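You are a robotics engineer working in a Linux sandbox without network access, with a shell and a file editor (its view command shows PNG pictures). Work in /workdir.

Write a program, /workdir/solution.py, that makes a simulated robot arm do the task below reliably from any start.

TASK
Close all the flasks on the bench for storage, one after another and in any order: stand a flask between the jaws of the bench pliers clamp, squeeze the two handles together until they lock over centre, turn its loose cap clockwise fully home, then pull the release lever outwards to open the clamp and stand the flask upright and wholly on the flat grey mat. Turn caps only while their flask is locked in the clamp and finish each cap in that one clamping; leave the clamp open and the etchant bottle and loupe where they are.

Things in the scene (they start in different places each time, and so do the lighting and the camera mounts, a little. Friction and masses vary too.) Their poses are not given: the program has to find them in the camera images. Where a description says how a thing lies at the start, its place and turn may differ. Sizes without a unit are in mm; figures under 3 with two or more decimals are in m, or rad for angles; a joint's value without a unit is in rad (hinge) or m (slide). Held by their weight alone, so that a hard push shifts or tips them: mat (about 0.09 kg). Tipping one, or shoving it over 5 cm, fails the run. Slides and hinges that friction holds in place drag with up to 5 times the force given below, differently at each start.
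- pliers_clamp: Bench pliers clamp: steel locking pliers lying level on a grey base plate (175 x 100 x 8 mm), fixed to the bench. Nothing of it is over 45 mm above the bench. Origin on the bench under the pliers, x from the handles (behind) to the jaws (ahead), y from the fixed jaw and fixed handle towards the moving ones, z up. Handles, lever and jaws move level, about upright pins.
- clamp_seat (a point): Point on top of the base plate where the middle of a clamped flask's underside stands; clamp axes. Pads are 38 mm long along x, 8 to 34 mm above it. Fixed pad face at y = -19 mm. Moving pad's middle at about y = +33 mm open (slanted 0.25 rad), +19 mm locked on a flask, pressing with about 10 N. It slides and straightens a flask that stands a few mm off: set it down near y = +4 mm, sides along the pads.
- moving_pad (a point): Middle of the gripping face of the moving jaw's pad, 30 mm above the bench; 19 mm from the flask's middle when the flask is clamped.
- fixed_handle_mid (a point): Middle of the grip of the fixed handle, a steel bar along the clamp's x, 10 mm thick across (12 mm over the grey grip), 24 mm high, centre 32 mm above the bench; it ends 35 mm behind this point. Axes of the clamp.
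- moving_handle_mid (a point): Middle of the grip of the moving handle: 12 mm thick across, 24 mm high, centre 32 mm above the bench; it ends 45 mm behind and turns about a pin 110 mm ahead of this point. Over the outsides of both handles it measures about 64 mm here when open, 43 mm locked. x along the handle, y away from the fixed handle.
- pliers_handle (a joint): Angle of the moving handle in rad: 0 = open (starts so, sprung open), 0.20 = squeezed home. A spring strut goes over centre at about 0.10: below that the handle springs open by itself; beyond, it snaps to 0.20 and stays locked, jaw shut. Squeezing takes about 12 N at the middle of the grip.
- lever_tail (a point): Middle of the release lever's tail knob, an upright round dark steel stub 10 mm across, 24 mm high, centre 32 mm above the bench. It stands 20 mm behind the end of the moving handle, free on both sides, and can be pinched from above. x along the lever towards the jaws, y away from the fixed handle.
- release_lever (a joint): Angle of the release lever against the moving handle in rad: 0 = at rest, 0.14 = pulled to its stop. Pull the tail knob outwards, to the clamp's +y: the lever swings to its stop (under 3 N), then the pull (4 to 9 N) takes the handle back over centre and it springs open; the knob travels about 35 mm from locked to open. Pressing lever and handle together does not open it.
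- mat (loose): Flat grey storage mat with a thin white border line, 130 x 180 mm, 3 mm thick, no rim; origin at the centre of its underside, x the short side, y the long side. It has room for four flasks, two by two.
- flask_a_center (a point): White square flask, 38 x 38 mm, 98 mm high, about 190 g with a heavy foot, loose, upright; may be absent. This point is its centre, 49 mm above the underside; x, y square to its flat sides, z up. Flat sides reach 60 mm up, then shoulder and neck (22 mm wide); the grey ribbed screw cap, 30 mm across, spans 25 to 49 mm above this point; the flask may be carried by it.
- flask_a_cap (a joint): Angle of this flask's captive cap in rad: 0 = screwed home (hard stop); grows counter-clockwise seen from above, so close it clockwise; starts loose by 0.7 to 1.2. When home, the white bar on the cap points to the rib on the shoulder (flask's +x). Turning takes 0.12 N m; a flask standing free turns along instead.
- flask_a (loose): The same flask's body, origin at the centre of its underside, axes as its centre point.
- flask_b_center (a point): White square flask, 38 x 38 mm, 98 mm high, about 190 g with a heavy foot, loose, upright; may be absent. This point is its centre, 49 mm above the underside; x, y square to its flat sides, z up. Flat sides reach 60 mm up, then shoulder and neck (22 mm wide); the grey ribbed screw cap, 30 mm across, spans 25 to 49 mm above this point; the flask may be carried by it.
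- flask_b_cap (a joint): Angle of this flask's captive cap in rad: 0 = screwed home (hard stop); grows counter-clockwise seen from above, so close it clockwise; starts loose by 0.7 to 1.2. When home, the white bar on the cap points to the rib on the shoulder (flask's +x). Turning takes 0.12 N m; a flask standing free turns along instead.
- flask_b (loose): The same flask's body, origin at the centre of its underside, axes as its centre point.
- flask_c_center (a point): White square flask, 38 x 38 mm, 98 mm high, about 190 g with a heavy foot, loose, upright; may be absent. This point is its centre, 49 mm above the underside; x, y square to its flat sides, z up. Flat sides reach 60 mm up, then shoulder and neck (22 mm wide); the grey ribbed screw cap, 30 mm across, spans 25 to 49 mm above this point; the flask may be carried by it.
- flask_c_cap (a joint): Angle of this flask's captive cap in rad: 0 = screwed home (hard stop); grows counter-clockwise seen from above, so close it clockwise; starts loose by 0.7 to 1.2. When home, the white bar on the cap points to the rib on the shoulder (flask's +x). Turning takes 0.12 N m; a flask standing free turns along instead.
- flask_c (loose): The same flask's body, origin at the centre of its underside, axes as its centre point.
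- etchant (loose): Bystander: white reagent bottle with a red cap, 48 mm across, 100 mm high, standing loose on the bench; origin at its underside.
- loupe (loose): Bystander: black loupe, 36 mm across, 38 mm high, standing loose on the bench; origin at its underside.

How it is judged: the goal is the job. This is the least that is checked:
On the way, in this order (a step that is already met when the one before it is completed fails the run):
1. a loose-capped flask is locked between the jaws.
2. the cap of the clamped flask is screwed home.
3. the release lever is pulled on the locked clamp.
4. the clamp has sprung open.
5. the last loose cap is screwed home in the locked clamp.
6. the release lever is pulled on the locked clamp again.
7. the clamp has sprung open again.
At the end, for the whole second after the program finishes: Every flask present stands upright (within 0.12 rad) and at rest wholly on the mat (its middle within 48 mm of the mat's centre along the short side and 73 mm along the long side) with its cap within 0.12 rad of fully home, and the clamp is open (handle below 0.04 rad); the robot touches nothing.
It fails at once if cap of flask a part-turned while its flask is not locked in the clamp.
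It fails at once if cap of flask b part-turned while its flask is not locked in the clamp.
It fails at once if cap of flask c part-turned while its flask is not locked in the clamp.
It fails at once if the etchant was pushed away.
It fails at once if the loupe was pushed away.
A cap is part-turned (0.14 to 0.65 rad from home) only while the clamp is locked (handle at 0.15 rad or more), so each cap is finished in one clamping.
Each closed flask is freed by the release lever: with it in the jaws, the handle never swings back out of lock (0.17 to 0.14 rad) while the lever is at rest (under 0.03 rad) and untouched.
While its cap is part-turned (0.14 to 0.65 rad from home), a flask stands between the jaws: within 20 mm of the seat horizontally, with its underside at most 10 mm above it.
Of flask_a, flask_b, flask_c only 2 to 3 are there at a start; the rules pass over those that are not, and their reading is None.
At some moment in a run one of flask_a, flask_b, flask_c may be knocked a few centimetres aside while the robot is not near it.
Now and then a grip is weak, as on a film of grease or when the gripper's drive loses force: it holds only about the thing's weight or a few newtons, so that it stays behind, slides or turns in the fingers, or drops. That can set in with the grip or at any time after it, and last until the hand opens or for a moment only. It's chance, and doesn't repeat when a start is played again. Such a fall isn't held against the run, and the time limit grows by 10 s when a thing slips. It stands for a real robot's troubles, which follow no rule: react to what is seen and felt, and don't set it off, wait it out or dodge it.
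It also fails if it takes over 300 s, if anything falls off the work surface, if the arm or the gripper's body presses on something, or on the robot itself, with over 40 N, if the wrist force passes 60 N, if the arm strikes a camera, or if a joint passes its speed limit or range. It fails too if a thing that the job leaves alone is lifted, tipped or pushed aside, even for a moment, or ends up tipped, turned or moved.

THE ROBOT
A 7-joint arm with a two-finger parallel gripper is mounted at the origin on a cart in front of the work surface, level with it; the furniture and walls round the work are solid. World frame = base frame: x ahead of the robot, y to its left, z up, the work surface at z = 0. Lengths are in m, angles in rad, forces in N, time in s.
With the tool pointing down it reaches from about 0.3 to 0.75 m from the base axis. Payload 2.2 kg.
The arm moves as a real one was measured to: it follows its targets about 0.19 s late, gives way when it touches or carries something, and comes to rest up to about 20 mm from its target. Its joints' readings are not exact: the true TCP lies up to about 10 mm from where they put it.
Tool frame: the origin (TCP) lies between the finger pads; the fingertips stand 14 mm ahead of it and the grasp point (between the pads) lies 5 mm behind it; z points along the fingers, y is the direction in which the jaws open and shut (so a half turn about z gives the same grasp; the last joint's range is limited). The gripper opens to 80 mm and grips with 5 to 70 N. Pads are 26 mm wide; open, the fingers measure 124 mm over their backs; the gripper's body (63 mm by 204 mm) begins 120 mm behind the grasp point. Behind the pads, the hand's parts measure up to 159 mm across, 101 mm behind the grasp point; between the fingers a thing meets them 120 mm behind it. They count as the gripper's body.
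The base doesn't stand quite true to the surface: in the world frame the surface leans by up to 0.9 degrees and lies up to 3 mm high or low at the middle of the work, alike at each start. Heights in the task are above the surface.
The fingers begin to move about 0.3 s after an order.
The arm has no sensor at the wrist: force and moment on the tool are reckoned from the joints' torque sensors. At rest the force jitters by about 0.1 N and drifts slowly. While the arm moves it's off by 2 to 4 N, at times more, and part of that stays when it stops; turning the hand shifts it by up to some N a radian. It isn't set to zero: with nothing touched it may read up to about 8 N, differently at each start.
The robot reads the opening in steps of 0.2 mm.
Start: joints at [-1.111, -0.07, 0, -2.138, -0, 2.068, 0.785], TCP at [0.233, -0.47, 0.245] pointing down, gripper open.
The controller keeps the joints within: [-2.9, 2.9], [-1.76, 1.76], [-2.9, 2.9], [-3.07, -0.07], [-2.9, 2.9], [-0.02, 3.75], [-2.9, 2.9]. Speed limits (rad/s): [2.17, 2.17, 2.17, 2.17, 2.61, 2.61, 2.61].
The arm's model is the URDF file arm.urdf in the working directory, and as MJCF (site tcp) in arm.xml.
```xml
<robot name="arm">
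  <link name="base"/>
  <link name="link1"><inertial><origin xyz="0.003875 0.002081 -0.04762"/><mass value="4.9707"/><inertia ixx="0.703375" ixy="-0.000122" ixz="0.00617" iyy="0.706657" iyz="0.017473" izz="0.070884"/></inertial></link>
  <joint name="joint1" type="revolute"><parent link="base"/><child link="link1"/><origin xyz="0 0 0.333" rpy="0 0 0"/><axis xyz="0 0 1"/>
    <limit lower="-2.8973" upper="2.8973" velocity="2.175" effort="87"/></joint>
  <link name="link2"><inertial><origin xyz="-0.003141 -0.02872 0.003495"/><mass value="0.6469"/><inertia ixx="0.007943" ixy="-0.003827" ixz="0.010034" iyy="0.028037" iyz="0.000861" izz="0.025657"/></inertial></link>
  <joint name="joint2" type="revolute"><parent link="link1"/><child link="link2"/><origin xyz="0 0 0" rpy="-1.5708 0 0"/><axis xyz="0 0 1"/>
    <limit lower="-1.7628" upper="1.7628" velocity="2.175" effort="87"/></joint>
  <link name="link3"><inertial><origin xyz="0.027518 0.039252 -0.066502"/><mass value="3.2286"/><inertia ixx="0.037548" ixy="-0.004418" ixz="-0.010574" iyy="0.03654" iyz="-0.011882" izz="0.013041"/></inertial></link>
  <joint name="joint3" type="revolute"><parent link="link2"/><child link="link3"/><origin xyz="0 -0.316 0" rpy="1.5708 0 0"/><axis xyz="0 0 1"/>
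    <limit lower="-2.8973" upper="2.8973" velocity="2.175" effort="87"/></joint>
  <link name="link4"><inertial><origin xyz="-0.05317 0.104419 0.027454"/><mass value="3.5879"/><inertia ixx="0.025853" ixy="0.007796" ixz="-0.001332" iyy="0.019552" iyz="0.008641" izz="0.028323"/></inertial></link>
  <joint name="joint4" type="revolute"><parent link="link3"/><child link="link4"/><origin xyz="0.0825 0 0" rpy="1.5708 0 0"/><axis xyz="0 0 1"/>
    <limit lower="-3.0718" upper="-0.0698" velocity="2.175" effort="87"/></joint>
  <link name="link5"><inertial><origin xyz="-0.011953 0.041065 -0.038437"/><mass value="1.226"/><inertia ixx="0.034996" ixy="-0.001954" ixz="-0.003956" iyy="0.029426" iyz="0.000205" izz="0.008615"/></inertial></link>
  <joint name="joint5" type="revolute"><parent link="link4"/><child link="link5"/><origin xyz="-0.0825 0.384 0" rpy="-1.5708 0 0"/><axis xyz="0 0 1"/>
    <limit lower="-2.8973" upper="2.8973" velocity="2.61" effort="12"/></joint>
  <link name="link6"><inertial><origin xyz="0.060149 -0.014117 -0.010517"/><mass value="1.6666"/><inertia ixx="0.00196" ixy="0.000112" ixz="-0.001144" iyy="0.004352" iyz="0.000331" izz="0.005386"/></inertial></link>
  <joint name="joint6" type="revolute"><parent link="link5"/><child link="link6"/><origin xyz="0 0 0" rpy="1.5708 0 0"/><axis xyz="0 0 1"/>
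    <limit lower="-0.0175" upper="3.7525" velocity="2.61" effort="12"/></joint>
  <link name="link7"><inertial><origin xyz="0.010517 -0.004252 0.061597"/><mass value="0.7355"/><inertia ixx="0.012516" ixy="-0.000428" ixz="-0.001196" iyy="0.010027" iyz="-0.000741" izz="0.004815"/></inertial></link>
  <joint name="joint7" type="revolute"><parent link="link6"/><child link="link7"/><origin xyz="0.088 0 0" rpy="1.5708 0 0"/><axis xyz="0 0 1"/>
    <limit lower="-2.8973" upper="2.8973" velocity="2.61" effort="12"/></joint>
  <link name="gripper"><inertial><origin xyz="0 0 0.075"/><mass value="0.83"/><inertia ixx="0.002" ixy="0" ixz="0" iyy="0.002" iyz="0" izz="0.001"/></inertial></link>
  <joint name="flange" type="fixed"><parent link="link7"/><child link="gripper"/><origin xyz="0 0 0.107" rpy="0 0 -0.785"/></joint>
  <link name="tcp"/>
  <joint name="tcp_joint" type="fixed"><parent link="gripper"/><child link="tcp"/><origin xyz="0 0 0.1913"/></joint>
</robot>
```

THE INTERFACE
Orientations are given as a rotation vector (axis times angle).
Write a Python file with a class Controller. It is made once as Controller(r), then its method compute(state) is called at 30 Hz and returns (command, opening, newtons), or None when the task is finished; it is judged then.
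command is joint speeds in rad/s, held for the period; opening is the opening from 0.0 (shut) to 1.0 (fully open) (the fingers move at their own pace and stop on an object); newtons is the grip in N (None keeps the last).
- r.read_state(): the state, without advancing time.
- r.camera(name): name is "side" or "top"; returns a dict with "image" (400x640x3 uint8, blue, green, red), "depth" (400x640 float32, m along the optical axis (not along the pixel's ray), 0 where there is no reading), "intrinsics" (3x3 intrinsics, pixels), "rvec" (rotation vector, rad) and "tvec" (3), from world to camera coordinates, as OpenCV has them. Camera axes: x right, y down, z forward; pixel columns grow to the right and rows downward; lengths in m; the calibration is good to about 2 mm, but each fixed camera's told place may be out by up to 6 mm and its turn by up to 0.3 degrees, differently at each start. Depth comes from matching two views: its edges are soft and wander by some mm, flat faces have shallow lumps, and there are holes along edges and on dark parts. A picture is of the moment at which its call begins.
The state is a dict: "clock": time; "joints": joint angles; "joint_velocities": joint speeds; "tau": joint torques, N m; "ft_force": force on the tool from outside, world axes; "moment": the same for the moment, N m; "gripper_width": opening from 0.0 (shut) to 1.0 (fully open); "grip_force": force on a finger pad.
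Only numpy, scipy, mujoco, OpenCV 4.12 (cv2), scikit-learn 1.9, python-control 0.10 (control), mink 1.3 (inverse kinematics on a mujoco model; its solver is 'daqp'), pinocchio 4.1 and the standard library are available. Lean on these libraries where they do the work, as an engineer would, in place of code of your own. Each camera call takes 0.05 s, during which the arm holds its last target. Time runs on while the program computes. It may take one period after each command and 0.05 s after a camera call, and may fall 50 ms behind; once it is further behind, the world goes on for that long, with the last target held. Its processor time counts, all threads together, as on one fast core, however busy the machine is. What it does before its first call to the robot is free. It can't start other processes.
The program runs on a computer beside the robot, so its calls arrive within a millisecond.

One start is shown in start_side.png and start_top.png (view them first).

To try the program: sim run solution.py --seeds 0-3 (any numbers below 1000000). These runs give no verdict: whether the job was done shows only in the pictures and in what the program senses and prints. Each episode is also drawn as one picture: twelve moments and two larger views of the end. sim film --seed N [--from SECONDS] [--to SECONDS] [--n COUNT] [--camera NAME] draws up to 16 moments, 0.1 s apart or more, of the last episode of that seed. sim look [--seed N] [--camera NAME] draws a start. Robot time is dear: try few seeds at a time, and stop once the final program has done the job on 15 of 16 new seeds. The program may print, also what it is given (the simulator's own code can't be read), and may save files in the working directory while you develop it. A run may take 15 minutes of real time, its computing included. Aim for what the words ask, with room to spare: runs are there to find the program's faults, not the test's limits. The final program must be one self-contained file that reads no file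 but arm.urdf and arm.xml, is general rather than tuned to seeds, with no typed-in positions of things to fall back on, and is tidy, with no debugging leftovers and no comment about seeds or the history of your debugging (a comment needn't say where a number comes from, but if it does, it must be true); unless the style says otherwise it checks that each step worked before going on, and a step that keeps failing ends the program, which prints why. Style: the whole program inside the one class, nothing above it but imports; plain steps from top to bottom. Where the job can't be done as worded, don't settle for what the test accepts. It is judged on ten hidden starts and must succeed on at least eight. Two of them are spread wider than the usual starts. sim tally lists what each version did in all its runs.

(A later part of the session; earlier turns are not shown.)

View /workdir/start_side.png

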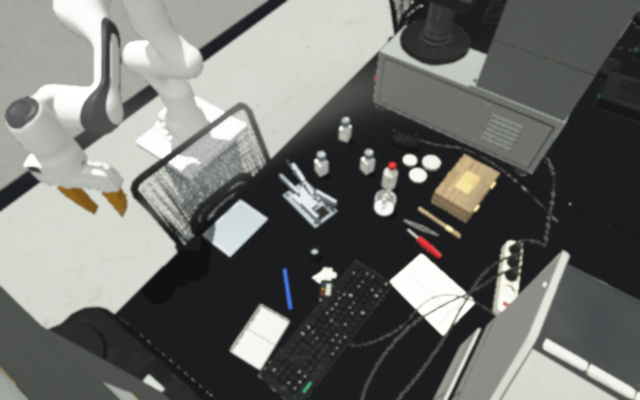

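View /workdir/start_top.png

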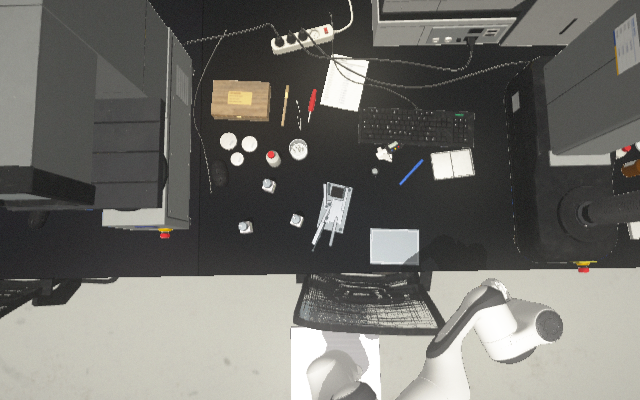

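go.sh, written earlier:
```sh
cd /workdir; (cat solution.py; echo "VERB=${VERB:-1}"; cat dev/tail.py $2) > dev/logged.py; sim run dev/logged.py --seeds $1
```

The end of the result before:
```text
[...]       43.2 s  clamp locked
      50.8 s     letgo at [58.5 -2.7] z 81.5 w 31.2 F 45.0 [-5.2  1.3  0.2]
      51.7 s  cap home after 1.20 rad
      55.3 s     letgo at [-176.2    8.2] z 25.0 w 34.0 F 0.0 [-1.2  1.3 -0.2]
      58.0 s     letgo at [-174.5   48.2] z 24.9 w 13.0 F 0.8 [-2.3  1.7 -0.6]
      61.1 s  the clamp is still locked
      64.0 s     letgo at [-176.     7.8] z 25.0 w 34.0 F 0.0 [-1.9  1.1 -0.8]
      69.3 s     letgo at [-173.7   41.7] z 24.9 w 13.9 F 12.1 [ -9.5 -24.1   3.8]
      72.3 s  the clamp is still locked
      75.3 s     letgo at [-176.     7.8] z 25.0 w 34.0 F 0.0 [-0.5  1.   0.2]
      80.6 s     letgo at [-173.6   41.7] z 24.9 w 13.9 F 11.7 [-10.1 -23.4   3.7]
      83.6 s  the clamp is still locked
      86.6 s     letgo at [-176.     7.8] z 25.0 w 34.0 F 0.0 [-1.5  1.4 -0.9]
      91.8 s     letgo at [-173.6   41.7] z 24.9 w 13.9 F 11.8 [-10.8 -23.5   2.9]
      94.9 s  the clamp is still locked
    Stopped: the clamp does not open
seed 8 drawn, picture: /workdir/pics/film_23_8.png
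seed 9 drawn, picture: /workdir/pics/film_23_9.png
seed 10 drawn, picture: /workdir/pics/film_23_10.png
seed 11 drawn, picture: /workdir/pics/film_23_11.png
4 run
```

```bash
cd /workdir; cat > dev/t.py <<'E'
from lg import *
fig,ax=plt.subplots(4,4,figsize=(22,17))
for j,k in enumerate((48953,79081,63401,38571)):
    A,P=load(k);cl=A[-1]['clamp'];ey=np.array([-np.sin(cl[2]),np.cos(cl[2])])
    ax[0,j].imshow([c for t,n,c in P if n=='side' and t>50][0]['image'][120:260,240:380,::-1])
    g=lambda k:np.array([l[k] for l in L])
    L=[l for l in A if l['gap']==.013];y=(g('hand')[:,:2]-cl[:2])@ey*1e3;ax[1,j].plot(y,g('ft_force')[:,:2]@ey,'.',y,2*g('grip_force'),'.');ax[1,j].set_ylim(-12,12)
    L=[l for l in A if abs(l['goal'][2]-.081)<1e-6 and l['grip_force']>1];ax[2,j].plot(cl[2]+.7-g('hand')[:,3],g('twist')-.37,'.');ax[2,j].plot(cl[2]+.7-g('hand')[:,3],(g('hand')-g('goal'))[:,1]*100,'.')
    T=[c for t,n,c in P if n=='top'][-4:];ax[3,j].imshow(np.mean([c['image'] for c in T],0)[170:270,340:450,::-1]/255)
    ax[1,j].grid();ax[2,j].grid()
plt.tight_layout();plt.savefig('pics/w.png',dpi=80)
E
python3 dev/t.py
```

View /workdir/pics/w.png

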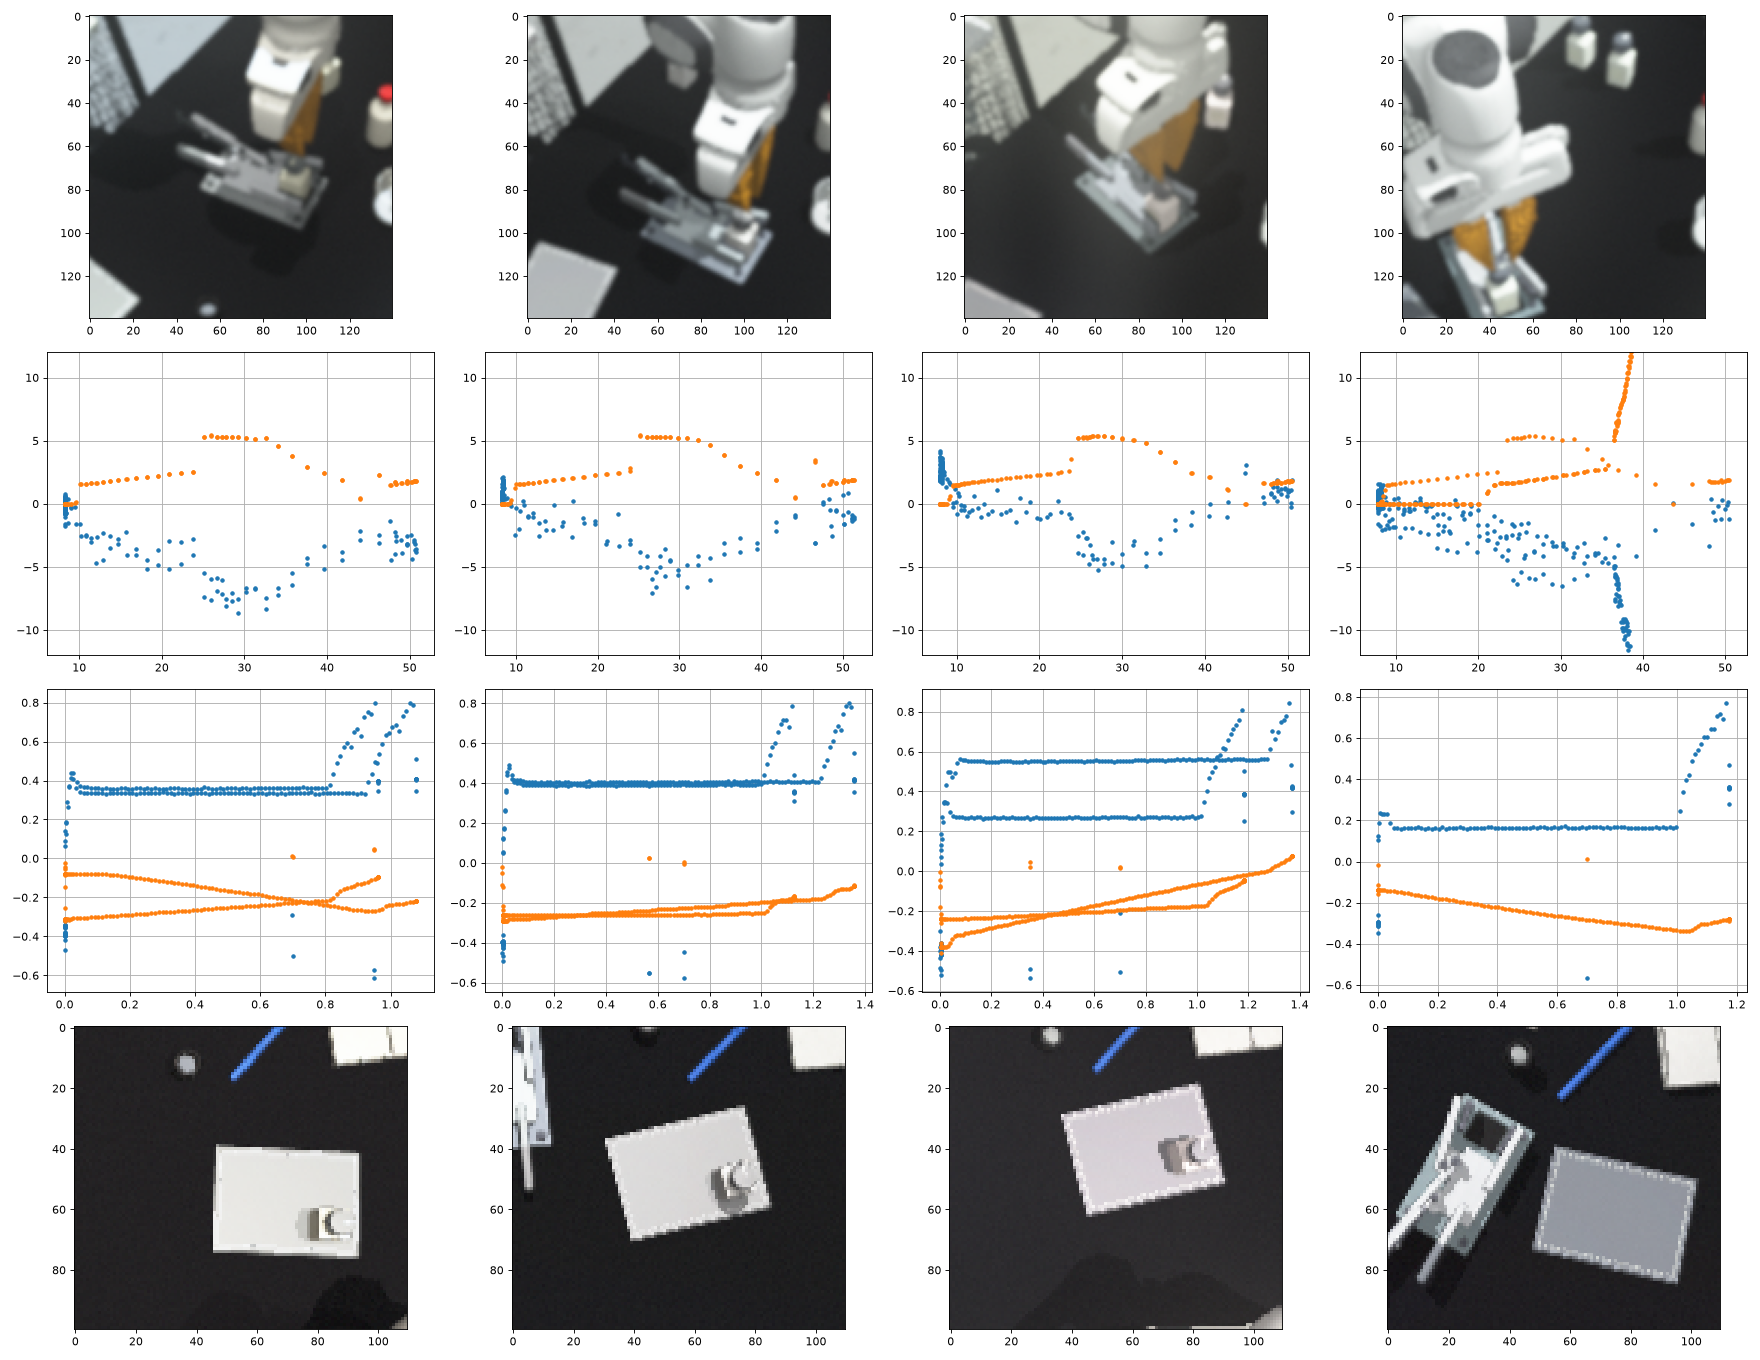

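```bash
cd /workdir; PYTHONPATH=dev python3 - <<'E'
from ed import Ed
e=Ed()
e.rep("SEAT = (0.0575, 0.0)","SEAT = (0.058, -0.002)");e.rep("(0.0575, 0.004)","(0.058, 0.0025)")
e.fn('open_clamp','''
    def open_clamp(self):
        """Pull the release lever's knob outwards, held loosely so that the lever can swing."""
        def snagged():
            pad_forces.append(self.state["grip_force"])
            return pad_forces[-1] > 9

        for _ in range(self.TRIES):
            pad_forces = []
            yield from self.rise()
            self.gap = 0.034
            yield from self.travel(self.on_clamp(self.KNOB_LOCKED, 0.058), within=0.002)
            if (yield from self.reach_down(self.HANDLE_Z)):
                yield from self.set_fingers(0.013)
                pulled = self.on_clamp(self.KNOB_PULLED, self.HANDLE_Z, turn=-0.2)
                stuck = yield from self.move(pulled, speed=0.02, within=0.003, until=snagged)
                yield from self.set_fingers(0.026)
                if not stuck and max(pad_forces) > 1.8 > 1.5 * pad_forces[-1]:  # it held back, then gave way
                    self.say("clamp open")
                    return
            if self.clamp_is_open((yield from self.stand_back_and_look())):
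                self.say("clamp seen to be open")
                return
            self.say("the clamp is still locked")
        raise self.GiveUp("the clamp does not open")
''')
e.s=e.s.replace("let_go(","set_fingers(")
e.rep('''        """Move the arm out of sight and see where everything is now."""
        yield from self.travel(self.PARK)
        yield from self.wait(0.3)
        top = self.look("top")
''','''        """See that the clamp is open and where the mat and the flasks are now."""
        top = yield from self.stand_back_and_look()
        if not self.clamp_is_open(top):
            yield from self.open_clamp()
            top = yield from self.stand_back_and_look()
''')
e.rep('''    def next_flask(''','''    def stand_back_and_look(self):
        yield from self.travel(self.PARK, within=0.01)
        return self.look("top")

    def next_flask(''')
e.save()
s=open('dev/tail.py').read().replace('let_go','set_fingers').replace("print('log',k);","print('log',k);s.k=k;").replace(",s.pics),s.f);s.f.flush();s.pics=[]",""",[]),s.f);s.f.flush()
        if s.pics:pickle.dump(([p for p in s.pics][-8:],s.corrections,s.clamp,s.mat),open(f'data/p{s.k}_{int(st["clock"])}.pkl','wb'))
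        s.pics=[]""")
s+='''    def survey(s):
        old=[f.pose.copy() for f in s.flasks];m=s.mat.copy()
        yield from super().survey()
        s.say('   survey moved '+' '.join(str(((f.pose-o)[:2]*1e3).round()) for f,o in zip(s.flasks,old))+' mat '+str(((s.mat-m)*1e3).round())+' on mat '+' '.join(str(((f.pose-s.mat)[:2]@s.turn(s.mat[2])*1e3).round()) for f in s.flasks if f.closed))
'''
open('dev/tail.py','w').write(s)
E
rm data/r*.pkl; df -h . | tail -1; time VERB=0 bash dev/go.sh 11-18
```

```text
/dev/vda        252G  3.0G   79G   4% /
seed 11: ran (169.4 s, 0.58 s of it while the program computed)
  peaks (forces smoothed over 0.04 s; joint_speed as a share of its limit): {'wrist_N': 14.02, 'joint_speed': 0.61}
  printed:
       0.0 s  found the clamp, the mat and 3 flasks
    log 38571
    cal [ 0.404  0.208  0.06  -0.899] [16.5 -4.1] 0.7
    cal [ 0.661 -0.068  0.06  -0.943] [10.1 -5.3] 2.0
    cal [ 0.405  0.032  0.06  -0.779] [13.  -2.1] 1.8
      24.3 s     survey moved [0. 0.] [0. 0.] [-0. -0.] mat [0. 0. 0.] on mat 
      42.9 s  clamp locked
      51.3 s  cap home after 1.20 rad
      58.4 s  clamp open
      72.0 s     survey moved [1. 5.] [-0.  0.] [42. 11.] mat [0. 0. 3.] on mat [-28. -43.]
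      91.4 s  clamp locked
      99.7 s  cap home after 1.16 rad
     106.8 s  clamp open
     120.1 s     survey moved [1. 2.] [-2.  7.] [ 0. -0.] mat [ 0. -0. -2.] on mat [-29. -42.] [-32.  54.]
     139.6 s  clamp locked
     148.3 s  cap home after 1.31 rad
     155.4 s  clamp open
     167.9 s     survey moved [ 0. -2.] [-0.  1.] [-3.  7.] mat [0. 0. 0.] on mat [-28. -44.] [-32.  55.] [26. 54.]
     167.9 s  all flasks are closed and on the mat, and the clamp is open
seed 12: ran (124.8 s, 0.52 s of it while the program computed)
  peaks (forces smoothed over 0.04 s; joint_speed as a share of its limit): {'wrist_N': 14.55, 'joint_speed': 0.6}
  printed:
       0.0 s  found the clamp, the mat and 2 flasks
    log 23341
    cal [ 0.537  0.233  0.06  -1.002] [ 3.9 -8.5] 0.3
    cal [ 0.629 -0.136  0.06  -0.819] [  1.6 -11.9] 2.4
    cal [ 0.409 -0.012  0.06  -0.735] [ 3.4 -9.3] 2.1
      24.2 s     survey moved [-0.  0.] [55.  7.] mat [ 0.  0. -0.] on mat 
      41.7 s  clamp locked
      50.5 s  cap home after 1.30 rad
      57.6 s  clamp open
      71.9 s     survey moved [0. 0.] [-0.  6.] mat [0. 0. 0.] on mat [-30. -42.]
      93.5 s  clamp locked
     102.5 s  cap home after 1.37 rad
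     109.5 s  clamp open
     123.3 s     survey moved [ 4. 10.] [2. 1.] mat [-0.  0.  0.] on mat [-27.  59.] [-28. -41.]
     123.3 s  all flasks are closed and on the mat, and the clamp is open
seed 13: ran (120.34 s, 0.46 s of it while the program computed)
  peaks (forces smoothed over 0.04 s; joint_speed as a share of its limit): {'wrist_N': 13.9, 'joint_speed': 0.6}
  printed:
       0.0 s  found the clamp, the mat and 2 flasks
    log 78273
    cal [ 0.561  0.261  0.06  -1.031] [-0.9 -4.8] 0.2
    cal [ 0.633 -0.16   0.06  -0.794] [-4.  -8.3] 2.6
    cal [ 0.417 -0.02   0.06  -0.731] [-2.8 -5.4] 2.1
      24.6 s     survey moved [-0.  0.] [-0.  0.] mat [ 1. -0.  2.] on mat 
      42.2 s  clamp locked
      50.6 s  cap home after 1.17 rad
      57.7 s  clamp open
      71.7 s     survey moved [4. 3.] [-0. -0.] mat [ 0. -0. -1.] on mat [-25. -44.]
      89.2 s  clamp locked
      98.2 s  cap home after 1.39 rad
     105.3 s  clamp open
     118.8 s     survey moved [-1. -1.] [5. 9.] mat [ 0. -0. -0.] on mat [-26. -46.] [-26.  58.]
     118.8 s  all flasks are closed and on the mat, and the clamp is open
seed 14: ran (169.1 s, 0.68 s of it while the program computed)
  peaks (forces smoothed over 0.04 s; joint_speed as a share of its limit): {'wrist_N': 13.73, 'joint_speed': 0.68}
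  printed:
       0.0 s  found the clamp, the mat and 3 flasks
    log 74011
    cal [ 0.573  0.236  0.06  -1.009] [ 6.6 -7.5] 0.3
    cal [ 0.689 -0.108  0.06  -0.87 ] [  3.5 -14.1] 2.3
    cal [ 0.429 -0.06   0.06  -0.669] [ 2.1 -9.8] 2.2
      24.2 s     survey moved [ 0. -0.] [ 0. -0.] [ 0. -0.] mat [ 1. -0.  8.] on mat 
      41.6 s  clamp locked
      50.5 s  cap home after 1.34 rad
      57.5 s  clamp open
      72.2 s     survey moved [-1. -5.] [0. 0.] [-0.  0.] mat [ 0. -0.  2.] on mat [-30. -53.]
      89.7 s  clamp locked
      98.0 s  cap home after 1.12 rad
     105.0 s  clamp open
     119.2 s     survey moved [-1.  1.] [ 0. -0.] [10.  5.] mat [-0. -0. -0.] on mat [-31. -51.] [-18.  51.]
     138.3 s  clamp locked
     146.0 s  cap home after 0.91 rad
     153.0 s  clamp open
     167.6 s     survey moved [ 2. -1.] [6. 2.] [-2.  1.] mat [-0. -0. -5.] on mat [-28. -52.] [ 36. -47.] [-20.  52.]
     167.6 s  all flasks are closed and on the mat, and the clamp is open
seed 15: ran (123.09 s, 0.51 s of it while the program computed)
  peaks (forces smoothed over 0.04 s; joint_speed as a share of its limit): {'wrist_N': 14.01, 'joint_speed': 0.61}
  printed:
       0.0 s  found the clamp, the mat and 2 flasks
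    log 3243
    cal [ 0.449  0.321  0.06  -0.974] [ 6.6 -5.2] 0.0
    cal [ 0.653 -0.04   0.06  -0.929] [ 4.4 -9.9] 1.8
    cal [ 0.405  0.032  0.06  -0.764] [ 6.1 -7. ] 1.8
      24.8 s     survey moved [0. 0.] [0. 0.] mat [-0.  0. -0.] on mat 
      42.4 s  clamp locked
      51.4 s  cap home after 1.37 rad
      58.5 s  clamp open
      73.2 s     survey moved [ 49. -28.] [5. 5.] mat [-0. -0. -0.] on mat [-23. -43.]
      91.6 s  clamp locked
     100.4 s  cap home after 1.30 rad
     107.4 s  clamp open
     121.6 s     survey moved [10.  6.] [0. 0.] mat [ 0. -0.  0.] on mat [-19.  55.] [-23. -43.]
     121.6 s  all flasks are closed and on the mat, and the clamp is open
seed 16: ran (168.86 s, 0.64 s of it while the program computed)
  peaks (forces smoothed over 0.04 s; joint_speed as a share of its limit): {'wrist_N': 12.86, 'joint_speed': 0.69}
  printed:
       0.0 s  found the clamp, the mat and 3 flasks
    log 93773
    cal [ 0.525  0.2    0.06  -0.971] [6.3 5.2] 0.5
    cal [ 0.693 -0.144  0.06  -0.881] [ 4.9 -0.2] 2.5
    cal [ 0.453 -0.052  0.06  -0.731] [4.7 2.7] 2.1
      24.0 s     survey moved [0. 0.] [0. 0.] [0. 0.] mat [0. 0. 0.] on mat 
      41.1 s  clamp locked
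      49.3 s  cap home after 1.10 rad
      56.3 s  clamp open
      70.2 s     survey moved [-0.  0.] [7. 9.] [-0.  0.] mat [ 0. -0.  0.] on mat [-20. -41.]
      87.7 s  clamp locked
      95.9 s  cap home after 1.11 rad
     102.9 s  clamp open
     116.7 s     survey moved [-0. -0.] [-1. -2.] [5. 7.] mat [-0.  0. -0.] on mat [-22. -43.] [-22.  53.]
     135.2 s  clamp locked
     143.4 s  cap home after 1.12 rad
     150.5 s  clamp open
     167.4 s     survey moved [2. 3.] [1. 0.] [ 1. -2.] mat [ 0. -0.  0.] on mat [ 32. -46.] [-21. -42.] [-21.  51.]
     167.4 s  all flasks are closed and on the mat, and the clamp is open
seed 17: ran (168.34 s, 0.59 s of it while the program computed)
  peaks (forces smoothed over 0.04 s; joint_speed as a share of its limit): {'wrist_N': 13.58, 'joint_speed': 0.61}
  printed:
       0.0 s  found the clamp, the mat and 3 flasks
    log 46232
    cal [ 0.477  0.337  0.06  -1.02 ] [ 9.3 -4.1] -0.1
    cal [ 0.621 -0.156  0.06  -0.811] [ 6.2 -9.5] 2.5
    cal [ 0.4   -0.084  0.06  -0.682] [ 6.7 -7. ] 2.5
      24.8 s     survey moved [ 0. -0.] [0. 0.] [0. 0.] mat [ 0. -0.  0.] on mat 
      42.5 s  clamp locked
      51.3 s  cap home after 1.31 rad
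      58.4 s  clamp open
      72.2 s     survey moved [-0.  0.] [4. 4.] [ 0. -0.] mat [0. 0. 0.] on mat [-24. -45.]
      90.5 s  clamp locked
      98.4 s  cap home after 1.02 rad
     105.5 s  clamp open
     119.3 s     survey moved [ 2. -0.] [0. 0.] [-0.  0.] mat [0. 0. 0.] on mat [-26.  47.] [-23. -44.]
     138.0 s  clamp locked
     146.2 s  cap home after 1.12 rad
     153.3 s  clamp open
     166.8 s     survey moved [-1.  1.] [-1. -1.] [-1. -0.] mat [-0. -0. -0.] on mat [-27.  48.] [-24. -45.] [29. 47.]
     166.8 s  all flasks are closed and on the mat, and the clamp is open
seed 18: ran (167.17 s, 0.62 s of it while the program computed)
  peaks (forces smoothed over 0.04 s; joint_speed as a share of its limit): {'wrist_N': 14.18, 'joint_speed': 0.56}
  printed:
       0.0 s  found the clamp, the mat and 3 flasks
    log 83017
    cal [ 0.517  0.272  0.06  -1.01 ] [ 2.2 -8. ] 0.2
    cal [ 0.597 -0.156  0.06  -0.763] [ -0.6 -12.5] 2.5
    cal [ 0.413 -0.068  0.06  -0.687] [-0.1 -9.3] 2.4
      24.4 s     survey moved [0. 0.] [-20. -28.] [0. 0.] mat [0. 0. 0.] on mat 
      41.7 s  clamp locked
      50.1 s  cap home after 1.17 rad
      57.2 s  clamp open
      70.8 s     survey moved [-4. 11.] [-0.  0.] [-0.  0.] mat [-0.  0.  0.] on mat [-31. -38.]
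      89.3 s  clamp locked
      97.0 s  cap home after 0.90 rad
     104.1 s  clamp open
     117.6 s     survey moved [-1. -1.] [0. 0.] [-2.  9.] mat [ 0. -0. -0.] on mat [-33. -38.] [ 29. -39.]
     136.9 s  clamp locked
     144.7 s  cap home after 0.98 rad
     151.8 s  clamp open
     165.7 s     survey moved [ 2. -0.] [6. 8.] [0. 2.] mat [-0. -0.  0.] on mat [-31. -39.] [-21.  55.] [ 29. -37.]
     165.7 s  all flasks are closed and on the mat, and the clamp is open
seed 11 drawn, picture: /workdir/pics/film_31_11.png
seed 12 drawn, picture: /workdir/pics/film_31_12.png
seed 13 drawn, picture: /workdir/pics/film_31_13.png
seed 14 drawn, picture: /workdir/pics/film_31_14.png
seed 15 drawn, picture: /workdir/pics/film_31_15.png
seed 16 drawn, picture: /workdir/pics/film_31_16.png
seed 17 drawn, picture: /workdir/pics/film_31_17.png
seed 18 drawn, picture: /workdir/pics/film_31_18.png
8 run

real	10m6.370s
user	0m0.049s
sys	0m0.016s
```

View /workdir/pics/film_31_14.png

```bash
cd /workdir; cat > dev/dips.py <<'E'
from lg import *
import glob
from scipy import ndimage
for f in sys.argv[1:] or [x[6:-4] for x in glob.glob('data/r*.pkl')]:
    L,_=load(f);g=lambda k:np.array([l[k] for l in L]);F=g('grip_force');t=g('clock');lab,n=ndimage.label(g('gap')==0);o=[]
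    for i in range(1,n+1):
        k=np.where(lab==i)[0]
        if F[k].max()<29:continue
        k=k[np.argmax(F[k]>29):];d=k[F[k]<25]
        if len(d):o.append((round(t[d[0]],1).item(),len(d),F[d].min().round(1).item()))
    print(f,o)
E
python3 dev/dips.py
cat > dev/t.py <<'E'
from off import *
from scipy import ndimage
import glob
def est(c,top,pose,h):
    H=top.points[...,2];b=(np.linalg.norm(top.points[...,:2]-pose[:2],axis=2)<.032)&(H>.06)&~top.dark
    p=np.average(top.points[b],0,H[b]-.06);return (top.eye+(p-top.eye)*(h-top.eye[2])/(p[2]-top.eye[2]))[:2],p[2],b.sum(),H[b].max()
hs=(.06,.07,.075,.08,.09);E=[]
for s in range(12):
    d=pickle.load(open(f'data/s{s}.pkl','rb'));c=Controller(R(d));c.state=d['st'];c.say=lambda t:0;c.find_everything();top=c.look('top')
    for f in c.flasks:E.append([est(c,top,f.pose,h)[0]-f.pose[:2] for h in hs])
print(np.mean(E,0).T*1e3,np.std(E,0).T*1e3)
T=[]
for f in sorted(glob.glob('data/p*_16?.pkl')+glob.glob('data/p*_12?.pkl')):
    P,co,cl,mat=pickle.load(open(f,'rb'));c=Controller(R({'top':[p[2] for p in P]*2}));c.corrections,c.clamp,c.mat=co,cl,mat;top=c.look('top')
    ps=c.find_flasks(top)
    print(f,[(((est(c,top,p,.075)[0]-mat[:2])@c.turn(mat[2])*1e3).round(),np.round(est(c,top,p,.075)[1:],3)) for p in ps])
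    u=c.pixels(top,np.r_[mat[:2],0]).astype(int);sl=np.s_[u[1]-30:u[1]+30,u[0]-35:u[0]+35]
    T.append(np.vstack([top.image[sl],cv2.applyColorMap(np.uint8(np.clip(np.nan_to_num(top.points[sl][...,2])*2200,0,255)),cv2.COLORMAP_TURBO)]))
cv2.imwrite('pics/w.png',cv2.resize(np.hstack(T[:5]).astype('u1'),None,fx=6,fy=6,interpolation=0))
E
python3 dev/t.py
```

View /workdir/pics/w.png

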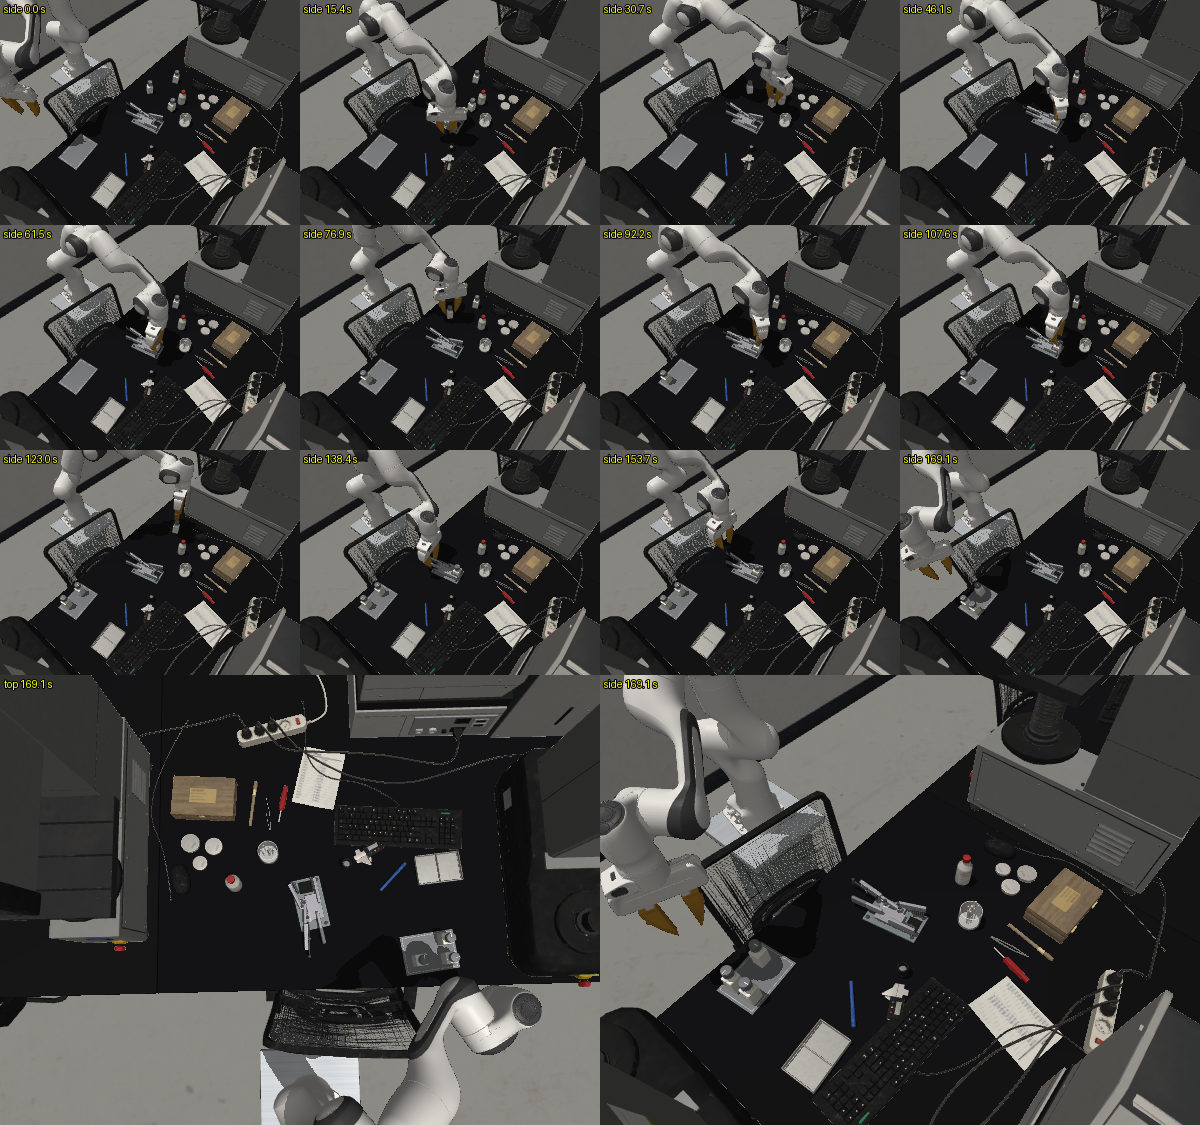

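```text
46232 []
93773 [(61.8, 1, 19.8)]
23341 [(62.2, 15, 11.1)]
38571 [(30.0, 10, 7.1), (160.1, 10, 8.1)]
3243 []
83017 []
74011 []
78273 []
[[ 2.12794154  1.41580793  1.05974112  0.70367431 -0.00845931]
 [ 1.32962359 -0.1271297  -0.85550635 -1.583883   -3.04063629]] [[2.52032145 2.31491081 2.24444895 2.19845071 2.18520952]
 [2.44693789 2.38248556 2.38453572 2.40957568 2.52526387]]
data/p23341_123.pkl [(array([-25.,  56.]), array([ 0.087, 76.   ,  0.1  ])), (array([-27., -44.]), array([ 0.087, 84.   ,  0.099]))]
data/p3243_121.pkl [(array([-17.,  51.]), array([ 0.087, 69.   ,  0.098])), (array([-22., -48.]), array([ 0.09 , 84.   ,  0.104]))]
data/p38571_120.pkl [(array([-30.,  52.]), array([ 0.086, 87.   ,  0.1  ])), (array([-28., -45.]), array([ 0.087, 88.   ,  0.099])), (array([-233.,  584.]), array([ 0.087, 81.   ,  0.101]))]
data/p38571_167.pkl [(array([27., 52.]), array([ 0.085, 81.   ,  0.099])), (array([-30.,  52.]), array([ 0.087, 80.   ,  0.1  ])), (array([-27., -47.]), array([ 0.086, 75.   ,  0.101]))]
data/p46232_166.pkl [(array([29., 46.]), array([ 0.085, 77.   ,  0.097])), (array([-25., -49.]), array([ 0.09 , 87.   ,  0.105])), (array([-28.,  45.]), array([ 0.089, 70.   ,  0.101]))]
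data/p74011_167.pkl [(array([ 36., -51.]), array([ 0.088, 91.   ,  0.1  ])), (array([-28., -56.]), array([ 0.084, 77.   ,  0.098])), (array([-19.,  49.]), array([  0.091, 102.   ,   0.105]))]
data/p83017_165.pkl [(array([ 31., -40.]), array([ 0.086, 87.   ,  0.098])), (array([-20.,  51.]), array([ 0.089, 69.   ,  0.106])), (array([-29., -43.]), array([ 0.088, 82.   ,  0.103]))]
data/p93773_167.pkl [(array([ 32., -49.]), array([ 0.088, 60.   ,  0.101])), (array([-22., -46.]), array([ 0.088, 69.   ,  0.102])), (array([-22.,  49.]), array([ 0.087, 53.   ,  0.1  ]))]
```

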